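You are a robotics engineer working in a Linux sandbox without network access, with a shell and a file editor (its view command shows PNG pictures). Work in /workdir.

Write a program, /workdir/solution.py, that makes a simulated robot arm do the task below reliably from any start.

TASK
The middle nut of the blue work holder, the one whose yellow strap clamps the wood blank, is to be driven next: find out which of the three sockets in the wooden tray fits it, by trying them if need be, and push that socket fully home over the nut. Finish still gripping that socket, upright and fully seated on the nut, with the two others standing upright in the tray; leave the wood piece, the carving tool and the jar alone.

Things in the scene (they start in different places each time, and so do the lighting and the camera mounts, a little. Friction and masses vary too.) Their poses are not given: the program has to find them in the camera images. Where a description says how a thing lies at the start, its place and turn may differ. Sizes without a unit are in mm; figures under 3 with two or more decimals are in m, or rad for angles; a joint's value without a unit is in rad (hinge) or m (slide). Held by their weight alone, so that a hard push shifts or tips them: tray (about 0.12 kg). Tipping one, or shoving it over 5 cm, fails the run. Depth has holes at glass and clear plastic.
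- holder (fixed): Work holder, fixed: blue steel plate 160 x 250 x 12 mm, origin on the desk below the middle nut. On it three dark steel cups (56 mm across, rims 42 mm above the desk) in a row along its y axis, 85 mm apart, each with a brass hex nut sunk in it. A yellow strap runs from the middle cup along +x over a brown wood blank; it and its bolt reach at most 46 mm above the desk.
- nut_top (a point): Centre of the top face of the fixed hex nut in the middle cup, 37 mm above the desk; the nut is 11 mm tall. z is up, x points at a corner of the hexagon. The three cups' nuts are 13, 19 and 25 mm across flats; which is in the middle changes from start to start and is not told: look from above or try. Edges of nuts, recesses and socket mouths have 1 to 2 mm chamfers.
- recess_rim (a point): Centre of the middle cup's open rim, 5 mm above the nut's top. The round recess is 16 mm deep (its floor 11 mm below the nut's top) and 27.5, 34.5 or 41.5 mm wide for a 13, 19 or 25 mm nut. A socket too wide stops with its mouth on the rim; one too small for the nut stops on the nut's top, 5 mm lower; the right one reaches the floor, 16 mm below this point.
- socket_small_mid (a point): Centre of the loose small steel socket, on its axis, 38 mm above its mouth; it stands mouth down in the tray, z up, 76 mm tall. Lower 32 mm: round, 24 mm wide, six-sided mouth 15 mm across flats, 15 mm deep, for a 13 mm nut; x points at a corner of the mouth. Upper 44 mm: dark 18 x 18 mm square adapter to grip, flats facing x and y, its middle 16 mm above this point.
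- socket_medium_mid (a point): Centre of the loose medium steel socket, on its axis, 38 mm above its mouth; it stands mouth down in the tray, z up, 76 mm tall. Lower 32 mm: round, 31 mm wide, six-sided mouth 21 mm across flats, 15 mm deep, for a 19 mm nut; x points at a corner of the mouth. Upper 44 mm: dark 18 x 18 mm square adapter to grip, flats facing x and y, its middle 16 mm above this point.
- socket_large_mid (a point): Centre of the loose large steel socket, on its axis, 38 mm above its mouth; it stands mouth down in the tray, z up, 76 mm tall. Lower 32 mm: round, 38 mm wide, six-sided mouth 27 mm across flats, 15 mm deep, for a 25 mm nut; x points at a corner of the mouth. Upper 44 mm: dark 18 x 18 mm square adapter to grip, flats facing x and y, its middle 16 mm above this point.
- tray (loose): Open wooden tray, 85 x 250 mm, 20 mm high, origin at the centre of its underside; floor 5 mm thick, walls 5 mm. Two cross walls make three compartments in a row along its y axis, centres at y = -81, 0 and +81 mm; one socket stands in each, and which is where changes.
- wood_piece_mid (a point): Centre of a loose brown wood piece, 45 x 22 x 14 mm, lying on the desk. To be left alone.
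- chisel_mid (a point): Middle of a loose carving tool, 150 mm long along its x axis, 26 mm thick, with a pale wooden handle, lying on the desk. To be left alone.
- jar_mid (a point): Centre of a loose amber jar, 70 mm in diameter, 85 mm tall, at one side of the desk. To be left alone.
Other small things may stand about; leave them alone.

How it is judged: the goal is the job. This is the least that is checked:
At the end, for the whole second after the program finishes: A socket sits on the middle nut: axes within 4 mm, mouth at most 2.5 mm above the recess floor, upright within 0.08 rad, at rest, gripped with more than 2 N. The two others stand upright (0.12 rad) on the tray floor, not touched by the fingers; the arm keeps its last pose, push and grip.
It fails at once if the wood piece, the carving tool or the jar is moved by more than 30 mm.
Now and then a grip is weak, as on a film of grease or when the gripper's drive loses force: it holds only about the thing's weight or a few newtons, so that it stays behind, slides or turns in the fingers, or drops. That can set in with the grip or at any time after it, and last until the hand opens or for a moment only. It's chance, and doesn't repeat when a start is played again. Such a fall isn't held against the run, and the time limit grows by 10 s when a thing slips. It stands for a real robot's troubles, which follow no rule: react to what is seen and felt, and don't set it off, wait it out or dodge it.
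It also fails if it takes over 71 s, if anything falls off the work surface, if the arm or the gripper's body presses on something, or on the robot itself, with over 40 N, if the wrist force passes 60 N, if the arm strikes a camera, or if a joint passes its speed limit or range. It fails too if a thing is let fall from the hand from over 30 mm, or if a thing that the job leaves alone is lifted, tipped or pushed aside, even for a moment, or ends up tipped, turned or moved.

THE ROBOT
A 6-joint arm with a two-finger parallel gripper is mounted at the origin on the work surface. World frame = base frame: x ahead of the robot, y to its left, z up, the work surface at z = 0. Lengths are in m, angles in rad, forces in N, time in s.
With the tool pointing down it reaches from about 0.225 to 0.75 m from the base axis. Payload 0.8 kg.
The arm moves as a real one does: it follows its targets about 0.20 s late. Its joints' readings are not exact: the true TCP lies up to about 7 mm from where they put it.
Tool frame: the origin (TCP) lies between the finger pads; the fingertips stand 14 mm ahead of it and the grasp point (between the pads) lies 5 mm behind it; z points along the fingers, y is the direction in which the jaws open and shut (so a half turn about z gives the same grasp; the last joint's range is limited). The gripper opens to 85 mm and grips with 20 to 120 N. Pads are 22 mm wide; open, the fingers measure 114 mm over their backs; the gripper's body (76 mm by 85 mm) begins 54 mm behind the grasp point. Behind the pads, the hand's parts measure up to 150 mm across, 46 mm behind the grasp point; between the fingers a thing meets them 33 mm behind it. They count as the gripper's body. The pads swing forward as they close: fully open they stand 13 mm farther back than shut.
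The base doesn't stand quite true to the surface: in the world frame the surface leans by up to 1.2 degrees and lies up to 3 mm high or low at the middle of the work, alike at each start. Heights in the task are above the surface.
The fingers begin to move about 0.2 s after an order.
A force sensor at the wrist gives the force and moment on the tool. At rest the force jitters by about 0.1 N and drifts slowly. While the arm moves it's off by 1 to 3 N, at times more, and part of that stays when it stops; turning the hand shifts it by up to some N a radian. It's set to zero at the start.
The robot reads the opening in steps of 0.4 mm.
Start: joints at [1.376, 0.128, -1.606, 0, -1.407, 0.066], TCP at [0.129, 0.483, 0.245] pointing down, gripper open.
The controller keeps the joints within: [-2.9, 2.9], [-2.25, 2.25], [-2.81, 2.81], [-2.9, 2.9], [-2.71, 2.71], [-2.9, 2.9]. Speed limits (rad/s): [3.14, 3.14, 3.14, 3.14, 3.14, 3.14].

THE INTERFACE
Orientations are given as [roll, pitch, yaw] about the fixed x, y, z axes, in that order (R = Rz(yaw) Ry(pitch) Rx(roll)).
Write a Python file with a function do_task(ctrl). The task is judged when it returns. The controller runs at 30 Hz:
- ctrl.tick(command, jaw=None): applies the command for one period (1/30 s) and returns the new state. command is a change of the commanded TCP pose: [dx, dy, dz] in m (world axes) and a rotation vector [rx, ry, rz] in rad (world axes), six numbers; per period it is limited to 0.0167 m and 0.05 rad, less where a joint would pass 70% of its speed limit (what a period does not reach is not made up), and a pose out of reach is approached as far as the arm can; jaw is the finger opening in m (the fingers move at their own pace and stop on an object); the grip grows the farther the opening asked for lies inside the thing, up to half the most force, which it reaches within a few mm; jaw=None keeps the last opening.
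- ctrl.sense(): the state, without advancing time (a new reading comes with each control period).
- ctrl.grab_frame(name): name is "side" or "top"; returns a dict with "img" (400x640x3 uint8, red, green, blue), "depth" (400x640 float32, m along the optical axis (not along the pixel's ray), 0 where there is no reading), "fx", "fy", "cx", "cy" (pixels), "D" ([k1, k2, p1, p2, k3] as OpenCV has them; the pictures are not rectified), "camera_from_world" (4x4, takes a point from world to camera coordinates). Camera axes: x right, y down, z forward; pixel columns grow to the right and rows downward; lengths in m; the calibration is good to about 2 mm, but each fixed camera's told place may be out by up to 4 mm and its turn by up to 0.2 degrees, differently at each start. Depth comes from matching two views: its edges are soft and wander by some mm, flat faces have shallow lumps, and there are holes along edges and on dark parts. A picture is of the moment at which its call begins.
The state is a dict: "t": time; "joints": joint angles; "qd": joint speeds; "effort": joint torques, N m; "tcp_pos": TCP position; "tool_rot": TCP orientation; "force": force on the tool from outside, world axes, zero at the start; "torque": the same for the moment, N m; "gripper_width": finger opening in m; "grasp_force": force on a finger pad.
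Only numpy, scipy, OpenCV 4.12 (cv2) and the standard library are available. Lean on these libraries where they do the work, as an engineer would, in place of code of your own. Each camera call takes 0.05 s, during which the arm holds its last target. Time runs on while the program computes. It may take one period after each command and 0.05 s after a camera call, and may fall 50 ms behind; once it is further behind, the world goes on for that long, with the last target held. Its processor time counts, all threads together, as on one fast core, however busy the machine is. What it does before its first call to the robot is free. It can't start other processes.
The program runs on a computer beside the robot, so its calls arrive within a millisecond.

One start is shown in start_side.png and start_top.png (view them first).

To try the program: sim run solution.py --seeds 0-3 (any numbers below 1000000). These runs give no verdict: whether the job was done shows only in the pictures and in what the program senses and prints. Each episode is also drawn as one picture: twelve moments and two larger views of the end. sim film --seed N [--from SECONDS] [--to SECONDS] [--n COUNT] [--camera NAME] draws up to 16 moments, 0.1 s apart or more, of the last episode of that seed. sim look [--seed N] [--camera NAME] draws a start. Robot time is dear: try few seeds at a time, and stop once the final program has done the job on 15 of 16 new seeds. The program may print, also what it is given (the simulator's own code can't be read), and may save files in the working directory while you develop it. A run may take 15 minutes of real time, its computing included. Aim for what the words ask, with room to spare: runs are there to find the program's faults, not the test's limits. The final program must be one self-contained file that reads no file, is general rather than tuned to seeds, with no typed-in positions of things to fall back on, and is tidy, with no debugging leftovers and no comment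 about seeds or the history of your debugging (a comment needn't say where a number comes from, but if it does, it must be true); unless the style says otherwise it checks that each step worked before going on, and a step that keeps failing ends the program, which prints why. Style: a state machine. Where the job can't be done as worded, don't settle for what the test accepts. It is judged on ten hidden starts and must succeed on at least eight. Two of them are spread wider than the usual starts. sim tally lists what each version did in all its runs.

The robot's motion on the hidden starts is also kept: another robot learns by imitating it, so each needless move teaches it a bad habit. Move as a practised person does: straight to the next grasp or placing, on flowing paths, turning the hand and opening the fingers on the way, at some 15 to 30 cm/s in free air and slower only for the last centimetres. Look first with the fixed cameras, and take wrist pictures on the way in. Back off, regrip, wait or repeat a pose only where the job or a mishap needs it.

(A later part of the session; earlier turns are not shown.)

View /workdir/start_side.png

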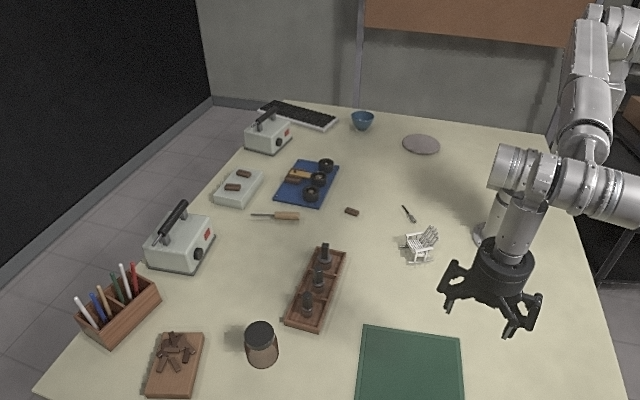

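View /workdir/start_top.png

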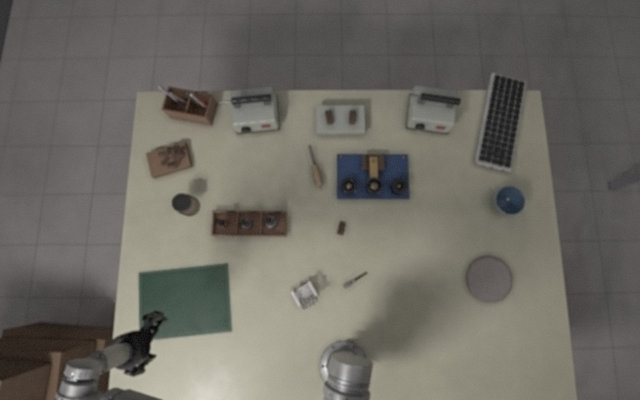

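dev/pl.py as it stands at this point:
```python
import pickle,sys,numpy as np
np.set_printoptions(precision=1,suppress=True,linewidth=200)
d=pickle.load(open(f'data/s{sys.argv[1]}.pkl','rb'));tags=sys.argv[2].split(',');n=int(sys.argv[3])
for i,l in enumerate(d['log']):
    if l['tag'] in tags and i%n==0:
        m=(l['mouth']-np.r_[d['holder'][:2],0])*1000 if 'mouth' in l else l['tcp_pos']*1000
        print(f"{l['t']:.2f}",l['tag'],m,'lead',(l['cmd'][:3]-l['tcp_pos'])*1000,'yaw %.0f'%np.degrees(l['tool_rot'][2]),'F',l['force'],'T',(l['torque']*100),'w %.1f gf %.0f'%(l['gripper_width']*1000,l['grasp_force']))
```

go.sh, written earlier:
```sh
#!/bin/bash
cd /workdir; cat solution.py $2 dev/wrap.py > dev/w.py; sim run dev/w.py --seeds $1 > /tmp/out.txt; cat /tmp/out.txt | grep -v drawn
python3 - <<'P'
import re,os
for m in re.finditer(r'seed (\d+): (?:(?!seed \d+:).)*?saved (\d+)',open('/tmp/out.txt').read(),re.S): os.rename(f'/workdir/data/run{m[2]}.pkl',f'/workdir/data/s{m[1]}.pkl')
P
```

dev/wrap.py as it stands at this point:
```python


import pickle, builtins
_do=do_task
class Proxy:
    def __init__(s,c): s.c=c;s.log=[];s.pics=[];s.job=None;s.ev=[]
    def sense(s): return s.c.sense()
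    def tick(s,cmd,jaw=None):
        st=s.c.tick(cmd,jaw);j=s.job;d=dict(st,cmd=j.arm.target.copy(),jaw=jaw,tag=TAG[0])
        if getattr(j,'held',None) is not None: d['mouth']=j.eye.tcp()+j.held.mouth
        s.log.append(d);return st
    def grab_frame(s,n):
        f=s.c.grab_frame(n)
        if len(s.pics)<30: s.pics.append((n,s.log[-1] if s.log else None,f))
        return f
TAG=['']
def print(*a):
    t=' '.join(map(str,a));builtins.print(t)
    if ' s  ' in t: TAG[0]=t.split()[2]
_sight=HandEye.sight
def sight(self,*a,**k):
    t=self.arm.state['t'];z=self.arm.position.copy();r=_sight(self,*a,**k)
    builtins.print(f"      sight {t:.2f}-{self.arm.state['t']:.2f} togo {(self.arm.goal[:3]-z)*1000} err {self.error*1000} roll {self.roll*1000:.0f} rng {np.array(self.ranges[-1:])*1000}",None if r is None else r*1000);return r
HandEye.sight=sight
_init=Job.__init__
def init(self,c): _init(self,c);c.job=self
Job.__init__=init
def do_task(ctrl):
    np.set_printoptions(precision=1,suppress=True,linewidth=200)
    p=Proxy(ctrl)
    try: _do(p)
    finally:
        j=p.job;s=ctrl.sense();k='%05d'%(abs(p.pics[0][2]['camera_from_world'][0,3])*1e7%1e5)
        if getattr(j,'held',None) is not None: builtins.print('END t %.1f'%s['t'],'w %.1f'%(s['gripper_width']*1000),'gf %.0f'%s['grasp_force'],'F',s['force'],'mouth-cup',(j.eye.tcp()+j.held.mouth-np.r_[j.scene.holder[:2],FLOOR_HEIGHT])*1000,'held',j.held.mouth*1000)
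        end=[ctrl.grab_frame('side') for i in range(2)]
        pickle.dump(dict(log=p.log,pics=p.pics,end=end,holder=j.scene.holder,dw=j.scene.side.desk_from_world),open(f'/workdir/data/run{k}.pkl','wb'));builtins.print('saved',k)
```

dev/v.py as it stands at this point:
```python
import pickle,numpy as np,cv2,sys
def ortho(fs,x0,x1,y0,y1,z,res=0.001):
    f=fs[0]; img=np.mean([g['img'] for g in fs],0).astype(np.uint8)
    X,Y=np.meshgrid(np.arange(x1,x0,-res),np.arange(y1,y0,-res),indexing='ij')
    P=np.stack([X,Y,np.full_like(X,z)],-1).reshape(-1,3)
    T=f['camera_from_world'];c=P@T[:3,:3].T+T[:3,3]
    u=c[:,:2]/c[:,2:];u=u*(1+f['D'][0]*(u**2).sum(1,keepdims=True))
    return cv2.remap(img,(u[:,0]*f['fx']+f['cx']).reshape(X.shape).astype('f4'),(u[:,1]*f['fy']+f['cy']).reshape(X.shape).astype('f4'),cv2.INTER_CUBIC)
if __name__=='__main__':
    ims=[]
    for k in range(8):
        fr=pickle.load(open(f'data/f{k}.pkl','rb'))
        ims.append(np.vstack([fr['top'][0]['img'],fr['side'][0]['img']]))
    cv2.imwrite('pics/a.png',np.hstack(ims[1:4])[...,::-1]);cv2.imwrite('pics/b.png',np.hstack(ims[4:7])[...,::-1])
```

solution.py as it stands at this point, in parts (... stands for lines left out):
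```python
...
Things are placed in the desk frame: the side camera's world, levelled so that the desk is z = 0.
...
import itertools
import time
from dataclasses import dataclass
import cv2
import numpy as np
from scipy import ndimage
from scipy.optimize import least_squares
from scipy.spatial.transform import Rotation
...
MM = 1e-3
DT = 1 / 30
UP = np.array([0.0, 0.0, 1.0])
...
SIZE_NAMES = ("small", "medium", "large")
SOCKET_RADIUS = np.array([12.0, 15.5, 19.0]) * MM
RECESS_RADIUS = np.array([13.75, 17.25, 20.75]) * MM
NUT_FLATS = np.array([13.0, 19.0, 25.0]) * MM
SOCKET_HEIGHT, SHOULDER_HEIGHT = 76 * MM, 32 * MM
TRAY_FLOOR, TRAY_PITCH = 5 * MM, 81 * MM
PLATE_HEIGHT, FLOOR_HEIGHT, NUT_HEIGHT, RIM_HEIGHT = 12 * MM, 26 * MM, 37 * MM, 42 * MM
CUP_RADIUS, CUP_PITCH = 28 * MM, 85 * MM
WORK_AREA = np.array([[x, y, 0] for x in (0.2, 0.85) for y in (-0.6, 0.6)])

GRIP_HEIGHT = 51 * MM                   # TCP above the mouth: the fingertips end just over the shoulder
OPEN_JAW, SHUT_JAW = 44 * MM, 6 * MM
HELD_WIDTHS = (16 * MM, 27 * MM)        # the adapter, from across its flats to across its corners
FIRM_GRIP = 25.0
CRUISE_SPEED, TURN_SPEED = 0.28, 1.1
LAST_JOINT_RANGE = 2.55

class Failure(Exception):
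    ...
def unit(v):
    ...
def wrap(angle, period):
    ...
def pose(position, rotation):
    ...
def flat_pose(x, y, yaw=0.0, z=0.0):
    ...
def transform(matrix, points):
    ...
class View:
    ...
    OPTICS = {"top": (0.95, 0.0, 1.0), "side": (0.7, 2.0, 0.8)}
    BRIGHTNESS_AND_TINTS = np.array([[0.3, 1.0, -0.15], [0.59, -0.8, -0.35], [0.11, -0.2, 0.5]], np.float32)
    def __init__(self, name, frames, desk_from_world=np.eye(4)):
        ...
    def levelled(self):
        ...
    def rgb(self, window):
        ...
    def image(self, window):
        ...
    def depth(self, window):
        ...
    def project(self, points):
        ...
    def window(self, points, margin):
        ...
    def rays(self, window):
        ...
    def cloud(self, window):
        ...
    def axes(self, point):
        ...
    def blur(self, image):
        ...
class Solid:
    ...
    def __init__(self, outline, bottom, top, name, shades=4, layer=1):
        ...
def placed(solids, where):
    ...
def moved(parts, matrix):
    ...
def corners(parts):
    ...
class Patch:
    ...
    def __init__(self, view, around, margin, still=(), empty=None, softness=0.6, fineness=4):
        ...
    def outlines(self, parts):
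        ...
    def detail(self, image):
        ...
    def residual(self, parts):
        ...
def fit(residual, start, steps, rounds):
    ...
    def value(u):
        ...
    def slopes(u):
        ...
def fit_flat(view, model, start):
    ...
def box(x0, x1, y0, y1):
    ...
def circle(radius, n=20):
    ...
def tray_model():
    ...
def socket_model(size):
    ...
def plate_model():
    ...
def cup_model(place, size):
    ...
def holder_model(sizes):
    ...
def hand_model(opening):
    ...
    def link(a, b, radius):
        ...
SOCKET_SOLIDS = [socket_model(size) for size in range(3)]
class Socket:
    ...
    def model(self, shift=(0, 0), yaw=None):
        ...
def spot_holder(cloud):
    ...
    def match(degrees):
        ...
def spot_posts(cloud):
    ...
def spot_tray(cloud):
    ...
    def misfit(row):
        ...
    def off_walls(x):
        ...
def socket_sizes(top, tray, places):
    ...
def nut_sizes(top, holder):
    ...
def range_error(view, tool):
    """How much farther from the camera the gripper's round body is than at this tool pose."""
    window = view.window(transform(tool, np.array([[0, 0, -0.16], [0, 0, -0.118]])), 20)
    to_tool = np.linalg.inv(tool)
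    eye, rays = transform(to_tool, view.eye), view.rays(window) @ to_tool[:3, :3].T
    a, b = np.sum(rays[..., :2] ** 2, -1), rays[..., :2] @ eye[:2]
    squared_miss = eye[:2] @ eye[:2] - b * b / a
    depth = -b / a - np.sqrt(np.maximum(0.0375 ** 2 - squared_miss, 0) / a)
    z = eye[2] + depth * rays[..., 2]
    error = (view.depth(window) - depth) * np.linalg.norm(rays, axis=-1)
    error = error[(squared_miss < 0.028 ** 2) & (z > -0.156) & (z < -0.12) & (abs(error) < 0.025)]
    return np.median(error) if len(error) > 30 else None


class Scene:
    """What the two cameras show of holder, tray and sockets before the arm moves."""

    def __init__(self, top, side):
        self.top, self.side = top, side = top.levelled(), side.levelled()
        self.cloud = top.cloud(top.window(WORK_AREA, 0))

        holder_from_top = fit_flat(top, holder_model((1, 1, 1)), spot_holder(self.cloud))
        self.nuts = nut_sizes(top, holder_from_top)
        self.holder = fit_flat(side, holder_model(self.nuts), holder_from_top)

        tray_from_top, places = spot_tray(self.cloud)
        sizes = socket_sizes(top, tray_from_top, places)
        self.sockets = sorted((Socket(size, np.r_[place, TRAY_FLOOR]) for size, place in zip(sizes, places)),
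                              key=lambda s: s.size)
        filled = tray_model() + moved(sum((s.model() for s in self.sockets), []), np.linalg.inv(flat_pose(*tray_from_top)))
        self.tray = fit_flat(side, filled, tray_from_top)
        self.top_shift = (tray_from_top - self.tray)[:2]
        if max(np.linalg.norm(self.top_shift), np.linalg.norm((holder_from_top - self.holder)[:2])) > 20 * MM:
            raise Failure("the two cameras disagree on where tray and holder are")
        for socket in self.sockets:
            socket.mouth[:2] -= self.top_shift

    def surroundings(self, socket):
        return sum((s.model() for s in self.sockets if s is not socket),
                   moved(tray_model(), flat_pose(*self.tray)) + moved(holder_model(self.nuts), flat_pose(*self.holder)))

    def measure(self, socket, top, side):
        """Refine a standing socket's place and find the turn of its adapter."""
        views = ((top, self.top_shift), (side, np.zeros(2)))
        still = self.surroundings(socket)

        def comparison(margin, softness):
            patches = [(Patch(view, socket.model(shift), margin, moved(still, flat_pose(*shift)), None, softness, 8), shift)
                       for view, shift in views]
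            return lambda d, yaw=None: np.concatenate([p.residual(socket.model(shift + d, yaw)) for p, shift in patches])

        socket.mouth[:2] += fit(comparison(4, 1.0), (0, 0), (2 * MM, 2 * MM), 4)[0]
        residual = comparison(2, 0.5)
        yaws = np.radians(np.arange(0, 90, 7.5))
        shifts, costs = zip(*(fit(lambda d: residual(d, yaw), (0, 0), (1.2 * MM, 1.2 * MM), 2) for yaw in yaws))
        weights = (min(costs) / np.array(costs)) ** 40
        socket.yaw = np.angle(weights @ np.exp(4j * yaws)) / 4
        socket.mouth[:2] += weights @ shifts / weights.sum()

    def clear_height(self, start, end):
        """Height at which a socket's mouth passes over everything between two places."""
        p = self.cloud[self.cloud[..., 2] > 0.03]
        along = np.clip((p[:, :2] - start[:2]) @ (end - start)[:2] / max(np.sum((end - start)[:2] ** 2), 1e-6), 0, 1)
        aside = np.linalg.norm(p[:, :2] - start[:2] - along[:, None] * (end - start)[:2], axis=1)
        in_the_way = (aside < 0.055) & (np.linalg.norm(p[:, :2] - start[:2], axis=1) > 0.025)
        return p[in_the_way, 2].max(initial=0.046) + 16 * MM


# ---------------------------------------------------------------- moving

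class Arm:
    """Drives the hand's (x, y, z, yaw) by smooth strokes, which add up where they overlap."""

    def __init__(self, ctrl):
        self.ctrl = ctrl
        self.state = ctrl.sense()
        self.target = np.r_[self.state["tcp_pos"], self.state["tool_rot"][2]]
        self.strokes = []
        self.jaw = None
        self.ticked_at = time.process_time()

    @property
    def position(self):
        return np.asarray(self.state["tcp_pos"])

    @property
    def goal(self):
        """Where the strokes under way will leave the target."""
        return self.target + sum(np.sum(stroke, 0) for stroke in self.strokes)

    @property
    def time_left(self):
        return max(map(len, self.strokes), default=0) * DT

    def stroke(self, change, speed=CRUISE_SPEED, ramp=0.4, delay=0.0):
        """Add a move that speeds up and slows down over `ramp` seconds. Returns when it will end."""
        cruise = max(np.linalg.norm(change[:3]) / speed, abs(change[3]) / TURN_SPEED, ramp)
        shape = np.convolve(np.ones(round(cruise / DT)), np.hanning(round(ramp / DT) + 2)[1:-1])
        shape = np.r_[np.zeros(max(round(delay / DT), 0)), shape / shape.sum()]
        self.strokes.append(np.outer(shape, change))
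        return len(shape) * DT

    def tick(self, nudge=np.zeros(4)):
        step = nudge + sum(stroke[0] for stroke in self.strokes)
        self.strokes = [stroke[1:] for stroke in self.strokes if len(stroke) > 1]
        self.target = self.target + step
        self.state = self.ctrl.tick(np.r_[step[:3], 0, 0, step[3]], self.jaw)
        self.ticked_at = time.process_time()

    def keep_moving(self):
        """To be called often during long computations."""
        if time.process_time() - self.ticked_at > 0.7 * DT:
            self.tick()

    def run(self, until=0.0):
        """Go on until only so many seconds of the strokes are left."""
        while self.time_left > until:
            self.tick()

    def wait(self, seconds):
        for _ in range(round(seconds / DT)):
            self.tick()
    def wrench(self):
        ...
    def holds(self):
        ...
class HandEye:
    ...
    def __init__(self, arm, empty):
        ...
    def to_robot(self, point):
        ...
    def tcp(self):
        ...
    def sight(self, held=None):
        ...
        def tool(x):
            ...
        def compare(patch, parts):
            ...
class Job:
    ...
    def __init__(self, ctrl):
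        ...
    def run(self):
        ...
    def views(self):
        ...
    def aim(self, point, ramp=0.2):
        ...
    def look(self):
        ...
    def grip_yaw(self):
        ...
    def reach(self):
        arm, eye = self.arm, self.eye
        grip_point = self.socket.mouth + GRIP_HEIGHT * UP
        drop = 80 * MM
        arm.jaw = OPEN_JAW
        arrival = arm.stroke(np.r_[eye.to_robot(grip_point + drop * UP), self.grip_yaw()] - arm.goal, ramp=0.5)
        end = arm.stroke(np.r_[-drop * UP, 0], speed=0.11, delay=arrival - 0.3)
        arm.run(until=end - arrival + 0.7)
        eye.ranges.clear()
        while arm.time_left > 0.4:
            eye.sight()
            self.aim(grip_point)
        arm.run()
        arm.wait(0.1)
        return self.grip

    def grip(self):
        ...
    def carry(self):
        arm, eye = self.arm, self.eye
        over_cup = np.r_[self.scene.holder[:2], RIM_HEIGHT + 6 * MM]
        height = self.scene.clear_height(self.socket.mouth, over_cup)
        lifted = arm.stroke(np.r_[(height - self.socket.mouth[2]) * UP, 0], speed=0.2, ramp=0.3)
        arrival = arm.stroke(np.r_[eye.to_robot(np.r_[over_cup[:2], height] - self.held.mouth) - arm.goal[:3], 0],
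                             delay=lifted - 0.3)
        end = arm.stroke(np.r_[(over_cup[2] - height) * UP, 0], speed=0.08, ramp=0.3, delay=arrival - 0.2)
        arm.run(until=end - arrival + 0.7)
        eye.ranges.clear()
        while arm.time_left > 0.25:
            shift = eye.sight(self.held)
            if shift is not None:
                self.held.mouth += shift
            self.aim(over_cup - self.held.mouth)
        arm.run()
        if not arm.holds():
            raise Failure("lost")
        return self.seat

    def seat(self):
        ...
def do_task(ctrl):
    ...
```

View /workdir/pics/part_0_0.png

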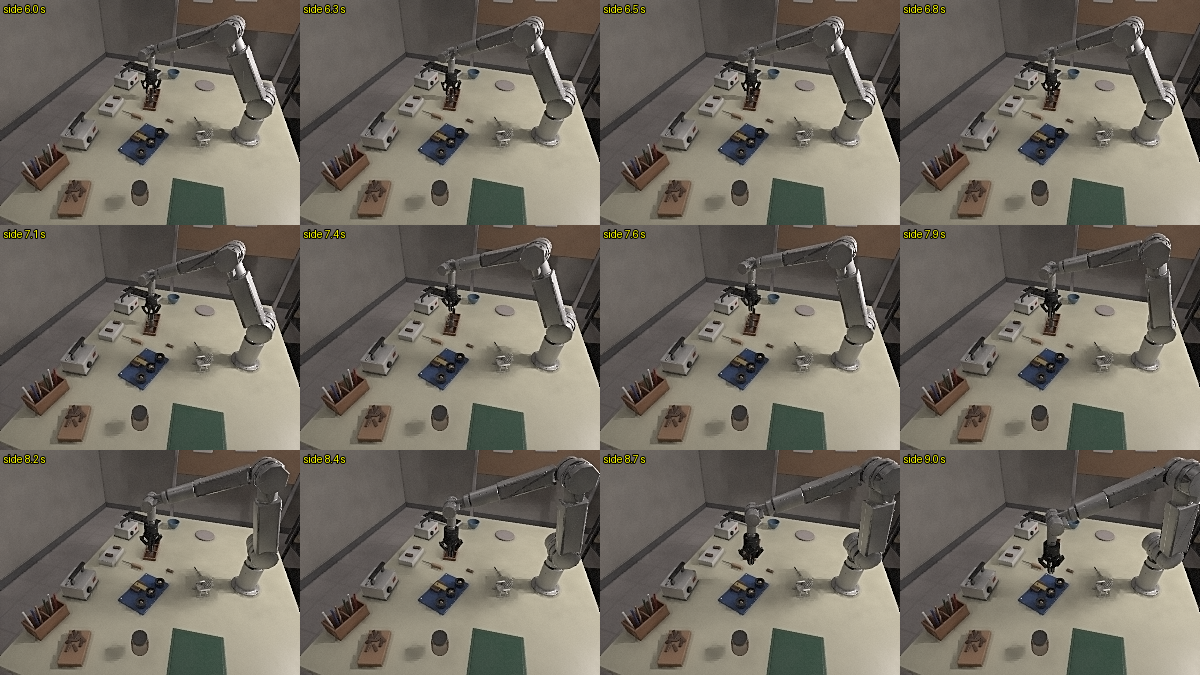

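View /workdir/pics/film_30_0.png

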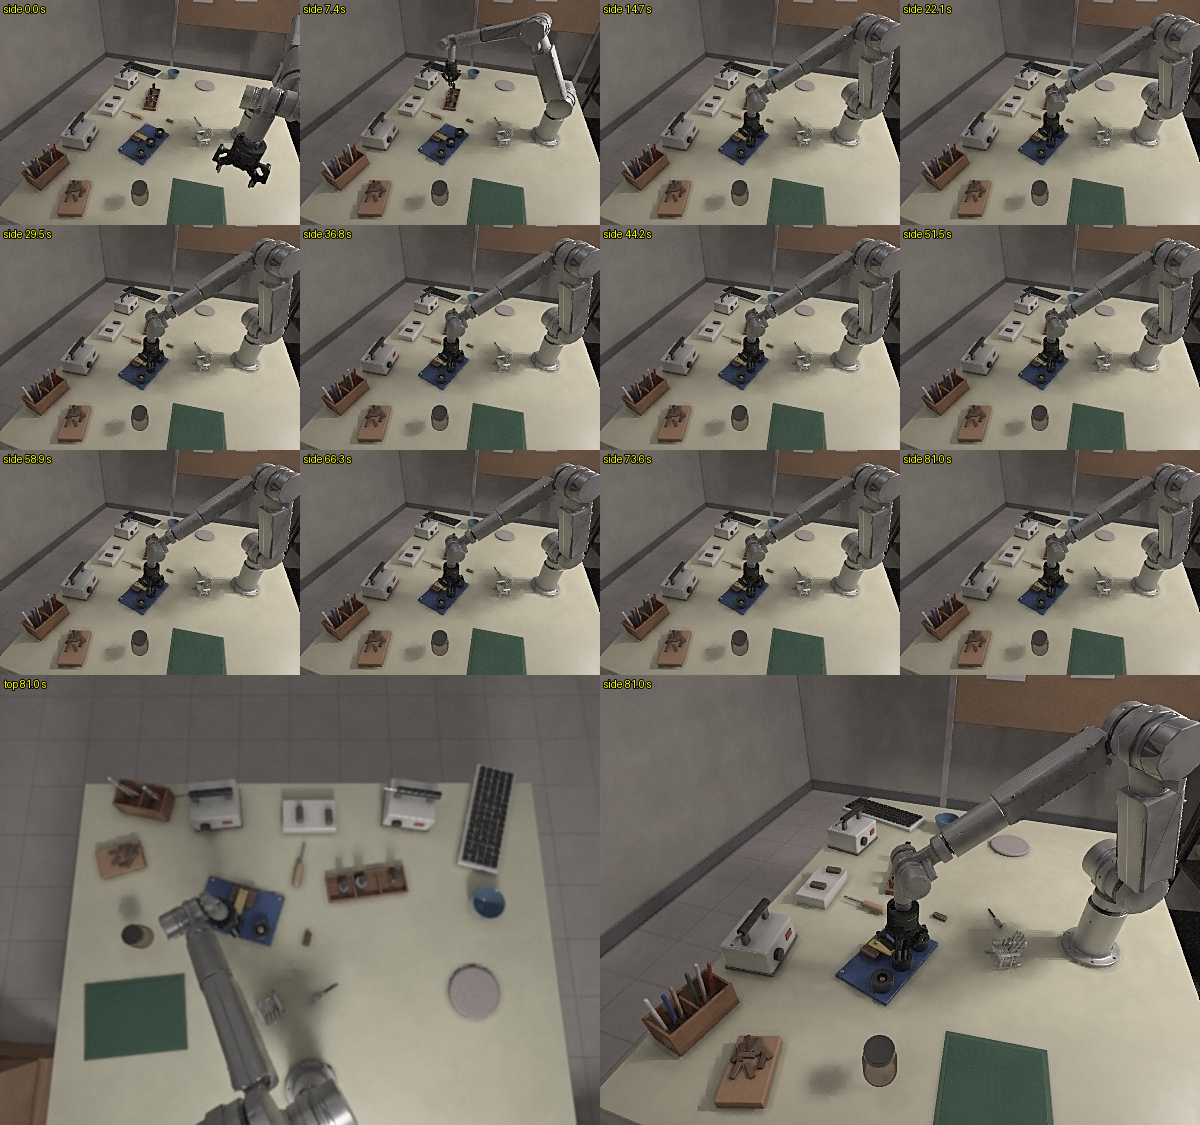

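```bash
cd /workdir; python3 - <<'E'
s=open('solution.py').read()
s=s.replace("GRIP_HEIGHT = 51 * MM ","GRIP_HEIGHT = 49 * MM ")
s=s.replace('''        self.jaw = None
''','''        self.jaw = None
        self.clock = 0.0
''').replace('''        self.target = self.target + step
''','''        self.target = self.target + step
        self.clock += DT
''').replace('''Returns when it will end."""''','''Returns its end by the clock."""''').replace("        return len(shape) * DT\n","        return self.clock + len(shape) * DT\n")
s=s.replace("ramp=0.4, delay=0.0):","ramp=0.4, start=0.0):").replace("max(round(delay / DT), 0)","max(round((start - self.clock) / DT), 0)").replace("delay=arrival","start=arrival").replace("delay=lifted","start=lifted")
s=s.replace('''    @property
    def time_left(self):
        return max(map(len, self.strokes), default=0) * DT

''','').replace('''    def run(self, until=0.0):
        """Go on until only so many seconds of the strokes are left."""
        while self.time_left > until:''','''    def run(self, until=np.inf):
        """Go on until the strokes are done, or until a time by the clock."""
        while self.strokes and self.clock < until:''')
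s=s.replace("arm.run(until=end - arrival + 0.7)","arm.run(until=arrival - 0.5)").replace("while arm.time_left > 0.4:","while arm.clock < end - 0.45:").replace("while arm.time_left > 0.25:","while arm.clock < end - 0.3 and arm.holds():")
s=s.replace('''            if shift is not None:
                self.held.mouth += shift
            self.aim(over_cup - self.held.mouth)
''','''            self.aim(over_cup - self.held.mouth)
''')
open('solution.py','w').write(s)
s=open('dev/wrap.py').read()
s=s.replace("    builtins.print(f\"      sight","    if VERB: builtins.print(f\"      sight").replace("TAG=['']","TAG=[''];VERB=1")
open('dev/wrap.py','w').write(s)
E
dev/go.sh 0-3 | grep -v sight; python3 dev/pl.py 0 grip,seat 2
```

```text
seed 0: ran (14.28 s, 0.97 s of it while the program computed)
  peaks (forces smoothed over 0.04 s; joint_speed as a share of its limit): {'wrist_N': 18.69, 'joint_speed': 0.3}
  printed:
      0.0 s  look
             the middle nut takes the large socket
      0.0 s  reach
      6.0 s  grip
      6.5 s  carry
     10.0 s  seat
    done: the socket is seated on the middle nut
    END t 12.9 w 17.5 gf 60 F [-3.1  3.1 14.8] mouth-cup [ 0.7 -3.8 -1.2] held [ -0.    0.  -49.9]
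    saved 56154
seed 1: ran (11.45 s, 0.85 s of it while the program computed)
  peaks (forces smoothed over 0.04 s; joint_speed as a share of its limit): {'wrist_N': 13.85, 'joint_speed': 0.29}
  printed:
      0.0 s  look
             the middle nut takes the small socket
      0.0 s  reach
      5.0 s  grip
      5.5 s  carry
      7.6 s  seat
    done: the socket is seated on the middle nut
    END t 10.1 w 17.5 gf 61 F [-1.6  0.9  9.5] mouth-cup [ 3.6 -2.4  0.4] held [  0.1  -0.2 -49.7]
    saved 62858
seed 2: ran (13.92 s, 0.9 s of it while the program computed)
  peaks (forces smoothed over 0.04 s; joint_speed as a share of its limit): {'wrist_N': 18.13, 'joint_speed': 0.23}
  printed:
      0.0 s  look
             the middle nut takes the medium socket
      0.0 s  reach
      6.1 s  grip
      6.6 s  carry
      9.7 s  seat
    done: the socket is seated on the middle nut
    END t 12.5 w 17.5 gf 62 F [-2.6 -1.3 14.9] mouth-cup [ 1.1 -1.8 -0.1] held [ -0.4  -0.4 -49.7]
    saved 46997
seed 3: ran (11.7 s, 0.48 s of it while the program computed)
  peaks (forces smoothed over 0.04 s; joint_speed as a share of its limit): {'wrist_N': 13.94, 'joint_speed': 0.23}
  printed:
      0.0 s  look
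             the middle nut takes the small socket
      0.0 s  reach
      4.4 s  grip
      4.9 s  carry
      7.8 s  seat
    done: the socket is seated on the middle nut
    END t 10.3 w 17.5 gf 61 F [-2.2 -0.1  9.5] mouth-cup [ 2.3 -2.3  0.2] held [ -0.   -0.4 -49.8]
    saved 81265
4 run
6.03 grip [ 600.4 -164.5   49.3] lead [-0.  -0.4 -1.5] yaw 122 F [-0.3  0.1 -0.1] T [ 1.2  2.4 -0.6] w 43.8 gf 0
6.10 grip [ 600.6 -164.5   49. ] lead [-0.2 -0.3 -1.2] yaw 122 F [-0.4  0.4  0.1] T [1.5 2.6 0.1] w 43.8 gf 0
6.17 grip [ 600.7 -164.6   48.8] lead [-0.3 -0.3 -1.1] yaw 122 F [-0.8  0.2  0.1] T [ 0.9  2.4 -0.4] w 43.8 gf 0
6.23 grip [ 600.7 -164.6   48.7] lead [-0.3 -0.3 -0.9] yaw 122 F [-0.6  0.  -0.1] T [ 1.5  1.4 -0.1] w 35.7 gf 0
6.30 grip [ 600.6 -164.6   48.6] lead [-0.2 -0.3 -0.8] yaw 122 F [-0.6 -0.  -0.2] T [ 3.1  1.9 -1.4] w 25.6 gf 0
6.37 grip [ 600.8 -164.6   48.7] lead [-0.4 -0.2 -0.9] yaw 122 F [1.  0.5 0.9] T [  8.3 -20.3  -1.1] w 17.5 gf 59
6.43 grip [ 600.8 -164.6   48.7] lead [-0.4 -0.2 -0.9] yaw 122 F [-0.8  0.1  5.6] T [ 4.3  6.4 -0.6] w 17.5 gf 60
10.02 seat [ 0.1  0.9 48.8] lead [-0.1 -0.9 -1.1] yaw 122 F [-0.8 -0.1 -2.6] T [ 0.9  3.7 -1.3] w 17.5 gf 59
10.08 seat [ 0.1  0.8 48.7] lead [-0.1 -0.7 -1.6] yaw 122 F [-0.4  0.1 -2.6] T [0.8 4.9 0.4] w 17.5 gf 59
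10.15 seat [ 0.1  0.7 48.6] lead [-0.1 -0.6 -2. ] yaw 122 F [-0.4  0.2 -2.7] T [0.5 2.5 0.9] w 17.5 gf 59
10.22 seat [ 0.2  0.6 48.3] lead [-0.2 -0.5 -2.6] yaw 122 F [-0.7 -0.  -2.6] T [ 0.8  2.9 -0.1] w 17.5 gf 59
10.28 seat [ 0.2  0.5 47.8] lead [-0.2 -0.4 -2.5] yaw 122 F [-0.4 -0.2 -2.7] T [0.9 3.2 1.2] w 17.5 gf 59
10.35 seat [ 0.2  0.4 47.1] lead [-0.1 -0.4 -2.4] yaw 122 F [-0.4 -0.5 -2.9] T [-1.6  2.4  0.6] w 17.5 gf 59
10.42 seat [ 0.1  0.3 46.4] lead [-0.1 -0.3 -2.4] yaw 122 F [-0.6  0.1 -2.4] T [ 2.2  2.8 -0.9] w 17.5 gf 59
10.48 seat [ 0.1  0.3 45.7] lead [-0.1 -0.3 -2.5] yaw 122 F [-0.1  0.1 -2.7] T [0.7 2.1 1.6] w 17.5 gf 59
10.55 seat [ 0.1  0.3 45. ] lead [-0.1 -0.3 -2.4] yaw 122 F [-0.3  0.1 -2.6] T [1.6 2.3 0.2] w 17.5 gf 59
10.62 seat [ 0.1  0.3 44.3] lead [-0.1 -0.3 -2.5] yaw 122 F [-0.4 -0.1 -2.6] T [0.9 3.3 0.5] w 17.5 gf 59
10.68 seat [ 0.1  0.3 43.6] lead [-0.1 -0.3 -2.4] yaw 122 F [-0.1  0.  -2.3] T [ 1.9  3.9 -1.1] w 17.5 gf 59
10.75 seat [ 0.1  0.3 42.9] lead [-0.1 -0.3 -2.4] yaw 122 F [-0.7 -0.1 -2.4] T [ 1.3  1.1 -2.3] w 17.5 gf 59
10.82 seat [ 0.1  0.3 42.2] lead [-0.1 -0.3 -2.4] yaw 122 F [-0.7 -0.3 -2.7] T [ 1.2  2.3 -1.5] w 17.5 gf 59
10.88 seat [ 0.1  0.3 41.5] lead [-0.1 -0.3 -2.5] yaw 122 F [-0.6  0.1 -2.3] T [2.9 3.8 0.9] w 17.5 gf 59
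10.95 seat [ 0.1  0.2 40.8] lead [-0.1 -0.3 -2.5] yaw 122 F [-0.3 -0.  -2.8] T [0.5 3.  0.2] w 17.5 gf 59
11.02 seat [ 0.1  0.2 40.1] lead [-0.1 -0.3 -2.5] yaw 122 F [-0.4 -1.  -1.5] T [-18.4   2.6  -0.3] w 17.5 gf 59
11.08 seat [ 0.1  0.  39.5] lead [-0.2  0.1 -2.6] yaw 122 F [-0.7 -2.3 -0.6] T [-40.4   7.2  -1.2] w 17.5 gf 60
11.15 seat [ 0.3 -0.3 39.1] lead [-0.5  0.3 -2.6] yaw 122 F [-1.1 -3.3  1.1] T [-69.    9.6   0.2] w 17.5 gf 60
11.22 seat [ 0.5 -0.6 38.6] lead [-0.7  0.3 -2.6] yaw 122 F [-1.4 -4.1  2.2] T [-90.1   9.7  -2.1] w 17.5 gf 60
11.28 seat [ 0.7 -0.8 38.2] lead [-0.9  0.2 -2.6] yaw 122 F [-1.3 -5.5  4.2] T [-108.5   15.5   -1.3] w 17.5 gf 60
11.35 seat [ 0.8 -1.  37.7] lead [-0.8  0.1 -2.2] yaw 122 F [-0.7 -4.3 -2. ] T [-93.1  -0.4  -2.4] w 17.5 gf 59
11.42 seat [ 0.3 -1.2 36.4] lead [-0.3 -0.  -2.2] yaw 122 F [ 0.  -4.5 -3.1] T [-87.6 -15.6  -0.2] w 17.5 gf 59
11.48 seat [-0.  -1.4 35.4] lead [-0.2 -0.2 -2.5] yaw 122 F [ 0.3 -3.9 -2.7] T [-89.6 -16.2  -1.4] w 17.5 gf 59
11.55 seat [-0.  -1.4 34.8] lead [-0.2 -0.5 -2.5] yaw 122 F [ 0.2 -3.8 -1. ] T [-89.3 -12.7  -0.4] w 17.5 gf 59
11.62 seat [ 0.1 -1.4 34.2] lead [-0.4 -0.7 -2.6] yaw 122 F [-0.2 -4.3  1. ] T [-101.   -11.6   -0.9] w 17.5 gf 59
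11.68 seat [ 0.3 -1.5 33.9] lead [-0.6 -0.9 -2.7] yaw 122 F [-0.4 -4.5  3.9] T [-111.4    0.4   -0.3] w 17.5 gf 60
11.75 seat [ 0.5 -1.7 33.6] lead [-0.7 -1.  -2.6] yaw 122 F [-0.5 -5.5  5.1] T [-127.1    6.5    1.1] w 17.5 gf 60
11.82 seat [ 0.6 -1.9 33.2] lead [-0.7 -1.  -2.5] yaw 122 F [-0.5 -5.9  4.8] T [-138.4    1.     0.3] w 17.5 gf 60
11.88 seat [ 0.6 -2.3 32.7] lead [-0.7 -1.  -2.6] yaw 122 F [-0.5 -5.7  4.4] T [-135.3    1.2    0.6] w 17.5 gf 60
11.95 seat [ 0.6 -2.7 32.3] lead [-0.7 -1.2 -2.6] yaw 122 F [ 0.  -5.2  4.5] T [-124.4    5.9   -0.6] w 17.5 gf 60
12.02 seat [ 0.6 -2.9 31.8] lead [-0.6 -1.2 -2.2] yaw 122 F [ 1.4 -4.9 -1.8] T [-105.4  -36.4    2.2] w 17.5 gf 59
12.08 seat [ 0.4 -3.2 30.6] lead [-0.4 -1.3 -2.4] yaw 122 F [ 1.9 -3.6 -0.9] T [-79.2 -49.2   2.8] w 17.5 gf 59
12.15 seat [ 0.5 -3.4 29.9] lead [-0.3 -1.5 -2.6] yaw 122 F [ 2.  -3.  -0.3] T [-68.1 -44.8   3.5] w 17.5 gf 59
12.22 seat [ 0.5 -3.4 29.5] lead [-0.2 -1.7 -2.5] yaw 122 F [ 1.3 -2.3  0.3] T [-52.  -42.3   5.3] w 17.5 gf 59
12.28 seat [ 0.5 -3.5 28.9] lead [-0.1 -1.8 -2.5] yaw 122 F [ 1.1 -1.5  0.6] T [-37.9 -35.6   8.2] w 17.5 gf 59
12.35 seat [ 0.5 -3.6 28.3] lead [-0.1 -1.8 -2.5] yaw 122 F [ 1.1 -0.6  1.3] T [-21.4 -29.8   7.4] w 17.5 gf 59
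12.42 seat [ 0.6 -3.6 27.8] lead [-0.1 -1.8 -2.5] yaw 122 F [0.1 0.2 1.7] T [ -4.1 -23.5   8.3] w 17.5 gf 59
12.48 seat [ 0.6 -3.7 27.3] lead [-0.1 -1.7 -2.5] yaw 122 F [0.3 0.9 2.6] T [ 13.1 -18.7  11.4] w 17.5 gf 59
12.55 seat [ 0.6 -3.7 26.7] lead [-0.1 -1.7 -2.5] yaw 122 F [0.1 1.5 3.2] T [ 28.4 -11.6  10. ] w 17.5 gf 59
12.62 seat [ 0.7 -3.8 26.2] lead [-0.1 -1.6 -2.5] yaw 122 F [-0.   2.   3.7] T [37.9 -6.9 13.2] w 17.5 gf 59
12.68 seat [ 0.7 -3.8 25.7] lead [-0.1 -1.5 -2.5] yaw 122 F [-0.3  2.2  3.8] T [48.4 -4.3 14.4] w 17.5 gf 59
12.75 seat [ 0.7 -3.8 25.1] lead [-0.1 -1.4 -2.5] yaw 122 F [-0.9  2.7  5.8] T [62.6  0.5 16. ] w 17.5 gf 59
12.82 seat [ 0.7 -3.8 24.8] lead [-0.2 -1.3 -2.8] yaw 122 F [-2.1  3.5 11.5] T [56.7 35.1 15.4] w 17.5 gf 60
12.88 seat [ 0.7 -3.8 24.8] lead [-0.3 -1.1 -2.8] yaw 122 F [-3.1  3.1 14.8] T [46.  55.6 15.4] w 17.5 gf 60
```

```bash
cd /workdir; grep -E "^seed|carry|seat$|END|\] \[" /tmp/out.txt | grep -vE "drawn|None" | cut -c1-150; cat > dev/end.py <<'E'
import pickle,sys;sys.path.insert(0,'.');sys.path.insert(0,'dev')
from solution import *
ims=[]
for k in sys.argv[1:]:
    d=pickle.load(open(f'data/s{k}.pkl','rb'));v=View('side',d['end'],d['dw']);u=v.project(np.r_[d['holder'][:2],.06]).astype(int)
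    im=v.rgb(np.s_[u[1]-30:u[1]+30,u[0]-30:u[0]+30]);im=np.clip(255*(im/170)**.7,0,255).astype('u1')
    im=cv2.resize(im[...,::-1],None,fx=7,fy=7,interpolation=cv2.INTER_CUBIC);cv2.putText(im,k,(5,25),0,.8,(0,0,255),2);ims.append(im)
while len(ims)%4: ims.append(ims[0]*0)
cv2.imwrite('pics/a.png',np.vstack([np.hstack(ims[i:i+4]) for i in range(0,len(ims),4)]))
E
python3 dev/end.py 0 1 2 3; python3 dev/pl.py 1 seat 3
```

View /workdir/pics/a.png

```text
seed 0: ran (14.28 s, 0.97 s of it while the program computed)
      6.5 s  carry
          sight 8.30-8.55 togo [-41.2 127.1 -48.7] err [ 3.5 -7.1 -3.4] roll 3 rng [8.4] [1.7 0.5 1.7]
          sight 8.55-8.80 togo [-23.1  68.8 -48.2] err [ 4.  -6.5 -3.8] roll 3 rng [7.9] [1.3 0.4 2.1]
          sight 8.80-9.08 togo [ -7.4  19.6 -48.3] err [ 4.2 -5.5 -3.5] roll 5 rng [5.5] [0.7 0.2 1.8]
          sight 9.08-9.33 togo [ -1.9  -0.6 -43.9] err [ 4.3 -4.9 -3.3] roll 9 rng [4.8] [0.  0.  2.7]
          sight 9.33-9.62 togo [ -0.6  -1.4 -28.1] err [ 4.4 -4.7 -3.4] roll 10 rng [6.3] [0.4 0.1 1.7]
     10.0 s  seat
    END t 12.9 w 17.5 gf 60 F [-3.1  3.1 14.8] mouth-cup [ 0.7 -3.8 -1.2] held [ -0.    0.  -49.9]
seed 1: ran (11.45 s, 0.85 s of it while the program computed)
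      5.5 s  carry
          sight 6.35-6.60 togo [  59.2 -123.3  -14.4] err [ 4.4 -6.   0.2] roll 10 rng [5.7] [-0.2 -0.   1.3]
          sight 6.60-6.82 togo [ 31.7 -64.3 -13.6] err [ 4.  -5.1  1.5] roll 11 rng [3.] [-0.3 -0.1  1.7]
          sight 6.82-7.03 togo [ 11.4 -22.9 -14.9] err [ 3.6 -4.9  2.1] roll 11 rng [2.8] [0.  0.  0.6]
          sight 7.03-7.25 togo [  2.5  -3.9 -14.8] err [ 3.1 -4.5  2.6] roll 10 rng [1.4] [-0.9 -0.2  1.1]
      7.6 s  seat
    END t 10.1 w 17.5 gf 61 F [-1.6  0.9  9.5] mouth-cup [ 3.6 -2.4  0.4] held [  0.1  -0.2 -49.7]
seed 2: ran (13.92 s, 0.9 s of it while the program computed)
      6.6 s  carry
          sight 8.23-8.45 togo [-63.3 118.8 -45.9] err [ 8.5 -6.7  0.1] roll 12 rng [7.3] [0.3 0.1 1.4]
          sight 8.45-8.67 togo [-38.4  70.1 -45.9] err [ 8.8 -5.1  0.2] roll 12 rng [4.5] [-0.2 -0.   0.2]
          sight 8.67-8.88 togo [-17.2  27.9 -46. ] err [ 9.  -4.7 -0.2] roll 13 rng [5.3] [-0.3 -0.1  0.6]
          sight 8.88-9.10 togo [ -4.4   3.4 -44.6] err [ 9.  -4.3 -0.2] roll 13 rng [4.2] [ 0.4  0.1 -0.1]
          sight 9.10-9.32 togo [ -1.3  -0.9 -36.5] err [ 9.2 -4.  -0.5] roll 15 rng [4.8] [-0.6 -0.2  1.1]
      9.7 s  seat
    END t 12.5 w 17.5 gf 62 F [-2.6 -1.3 14.9] mouth-cup [ 1.1 -1.8 -0.1] held [ -0.4  -0.4 -49.7]
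seed 3: ran (11.7 s, 0.48 s of it while the program computed)
      4.9 s  carry
          sight 6.35-6.57 togo [  13.3 -134.5  -49. ] err [ 4.  -1.8  4.8] roll 16 rng [0.1] [-1.3 -0.4  1.9]
          sight 6.57-6.78 togo [  8.5 -78.5 -49.4] err [ 3.8 -3.1  5.1] roll 14 rng [2.1] [-1.2 -0.3  0.8]
          sight 6.78-7.03 togo [  4.1 -31.3 -49.8] err [ 3.4 -3.7  5.6] roll 15 rng [2.] [-1.1 -0.3  0.6]
          sight 7.03-7.25 togo [  1.5  -2.6 -48.1] err [ 3.3 -4.   5.9] roll 17 rng [2.] [-0.9 -0.2  0.7]
          sight 7.25-7.47 togo [  0.1   0.2 -38.5] err [ 3.2 -3.9  6. ] roll 17 rng [0.6] [-1.2 -0.3 -0.3]
      7.8 s  seat
    END t 10.3 w 17.5 gf 61 F [-2.2 -0.1  9.5] mouth-cup [ 2.3 -2.3  0.2] held [ -0.   -0.4 -49.8]
7.68 seat [-0.2  0.6 48.9] lead [ 0.2 -0.5 -1.4] yaw 104 F [ 0.2 -0.1 -1.3] T [ 0.   0.6 -0.5] w 17.5 gf 60
7.78 seat [-0.1  0.5 48.5] lead [ 0.1 -0.4 -1.8] yaw 104 F [ 0.1 -0.  -1.2] T [ 1.1 -0.1 -0.4] w 17.5 gf 60
7.88 seat [ 0.1  0.4 48. ] lead [-0.2 -0.3 -2.6] yaw 104 F [ 0.2  0.3 -1.4] T [ 1.9 -1.3 -0.8] w 17.5 gf 60
7.98 seat [ 0.3  0.3 47.3] lead [-0.4 -0.3 -2.5] yaw 104 F [ 0.3  0.  -1. ] T [2.8 1.1 0.6] w 17.5 gf 60
8.08 seat [ 0.3  0.3 46.2] lead [-0.2 -0.3 -2.4] yaw 104 F [ 0.2  0.3 -1.1] T [1.5 0.5 0.4] w 17.5 gf 60
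8.18 seat [ 0.2  0.3 45.2] lead [-0.2 -0.3 -2.5] yaw 104 F [ 0.6  0.3 -1.4] T [ 1.7  0.6 -1. ] w 17.5 gf 60
8.28 seat [ 0.1  0.3 44.2] lead [-0.1 -0.3 -2.5] yaw 104 F [-0.1  0.5 -1.2] T [1.8 2.  1.4] w 17.5 gf 60
8.38 seat [ 0.1  0.3 43.1] lead [-0.1 -0.3 -2.4] yaw 104 F [ 0.1  0.2 -1. ] T [2.2 1.8 1.5] w 17.5 gf 60
8.48 seat [ 0.1  0.3 42.1] lead [-0.3 -0.2 -2.6] yaw 104 F [ 0.7 -0.4 -0.3] T [-15.7  -8.4   0.2] w 17.5 gf 60
8.58 seat [ 0.6  0.  41.5] lead [-0.8  0.  -2.6] yaw 104 F [ 0.8 -1.   1.1] T [-31.4 -15.9  -1.8] w 17.5 gf 60
8.68 seat [ 1.  -0.2 41. ] lead [-1.   0.2 -2.6] yaw 104 F [ 1.4 -1.9  2.2] T [-45.2 -26.   -0.7] w 17.5 gf 60
8.78 seat [ 1.2 -0.5 40.5] lead [-1.1  0.3 -2.6] yaw 104 F [ 2.  -2.4  3.5] T [-60.5 -40.2  -1. ] w 17.5 gf 60
8.88 seat [ 1.3 -0.6 40.1] lead [-1.1  0.2 -2.7] yaw 104 F [ 2.2 -3.2  4.9] T [-71.9 -52.2  -1. ] w 17.5 gf 60
8.98 seat [ 1.3 -0.8 39.2] lead [-0.8  0.  -2.2] yaw 104 F [ 4.3 -4.4 -0.4] T [-106.7  -98.6    1. ] w 17.5 gf 60
9.08 seat [ 1.3 -1.1 37.8] lead [-0.3 -0.2 -2.5] yaw 104 F [ 4.8 -4.2 -0.3] T [ -96.2 -101.8   -0.1] w 17.5 gf 60
9.18 seat [ 1.2 -1.2 36.7] lead [ 0.2 -0.5 -2.3] yaw 104 F [ 4.9 -3.3 -0. ] T [ -79.3 -100.5    0.3] w 17.5 gf 60
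9.28 seat [ 1.2 -1.4 35.3] lead [ 0.7 -0.7 -2.3] yaw 104 F [ 4.9 -2.1  0.7] T [ -59.3 -105.8    0.3] w 17.5 gf 60
9.38 seat [ 1.5 -1.5 34.3] lead [ 0.7 -0.8 -2.6] yaw 104 F [ 2.7 -1.8  4.2] T [-50.4 -73.3   1. ] w 17.5 gf 60
9.48 seat [ 1.8 -1.7 33.3] lead [ 0.7 -0.7 -2.1] yaw 104 F [ 4.4 -2.3 -0.7] T [-65.1 -95.3   1.9] w 17.5 gf 60
9.58 seat [ 2.  -1.9 31.5] lead [ 1.  -0.8 -2.4] yaw 104 F [ 4.1 -1.8 -0.1] T [-54.7 -93.6   0.9] w 17.5 gf 60
9.68 seat [ 2.1 -2.  30.3] lead [ 1.3 -1.  -2.3] yaw 104 F [ 3.5 -1.8 -0.5] T [-43.6 -71.7   1.2] w 17.5 gf 60
9.78 seat [ 2.2 -2.  28.8] lead [ 1.5 -1.1 -2.3] yaw 104 F [ 2.3 -1.4 -0.4] T [-32.5 -48.9   1.5] w 17.5 gf 60
9.88 seat [ 2.3 -2.1 27.4] lead [ 1.5 -1.2 -2.3] yaw 104 F [ 1.1 -0.7 -1. ] T [-17.4 -23.6   1.3] w 17.5 gf 59
9.98 seat [ 2.6 -2.2 26.4] lead [ 1.1 -1.1 -2.8] yaw 104 F [-1.5  0.8  5.2] T [ 5.7 27.1  0.1] w 17.5 gf 60
```

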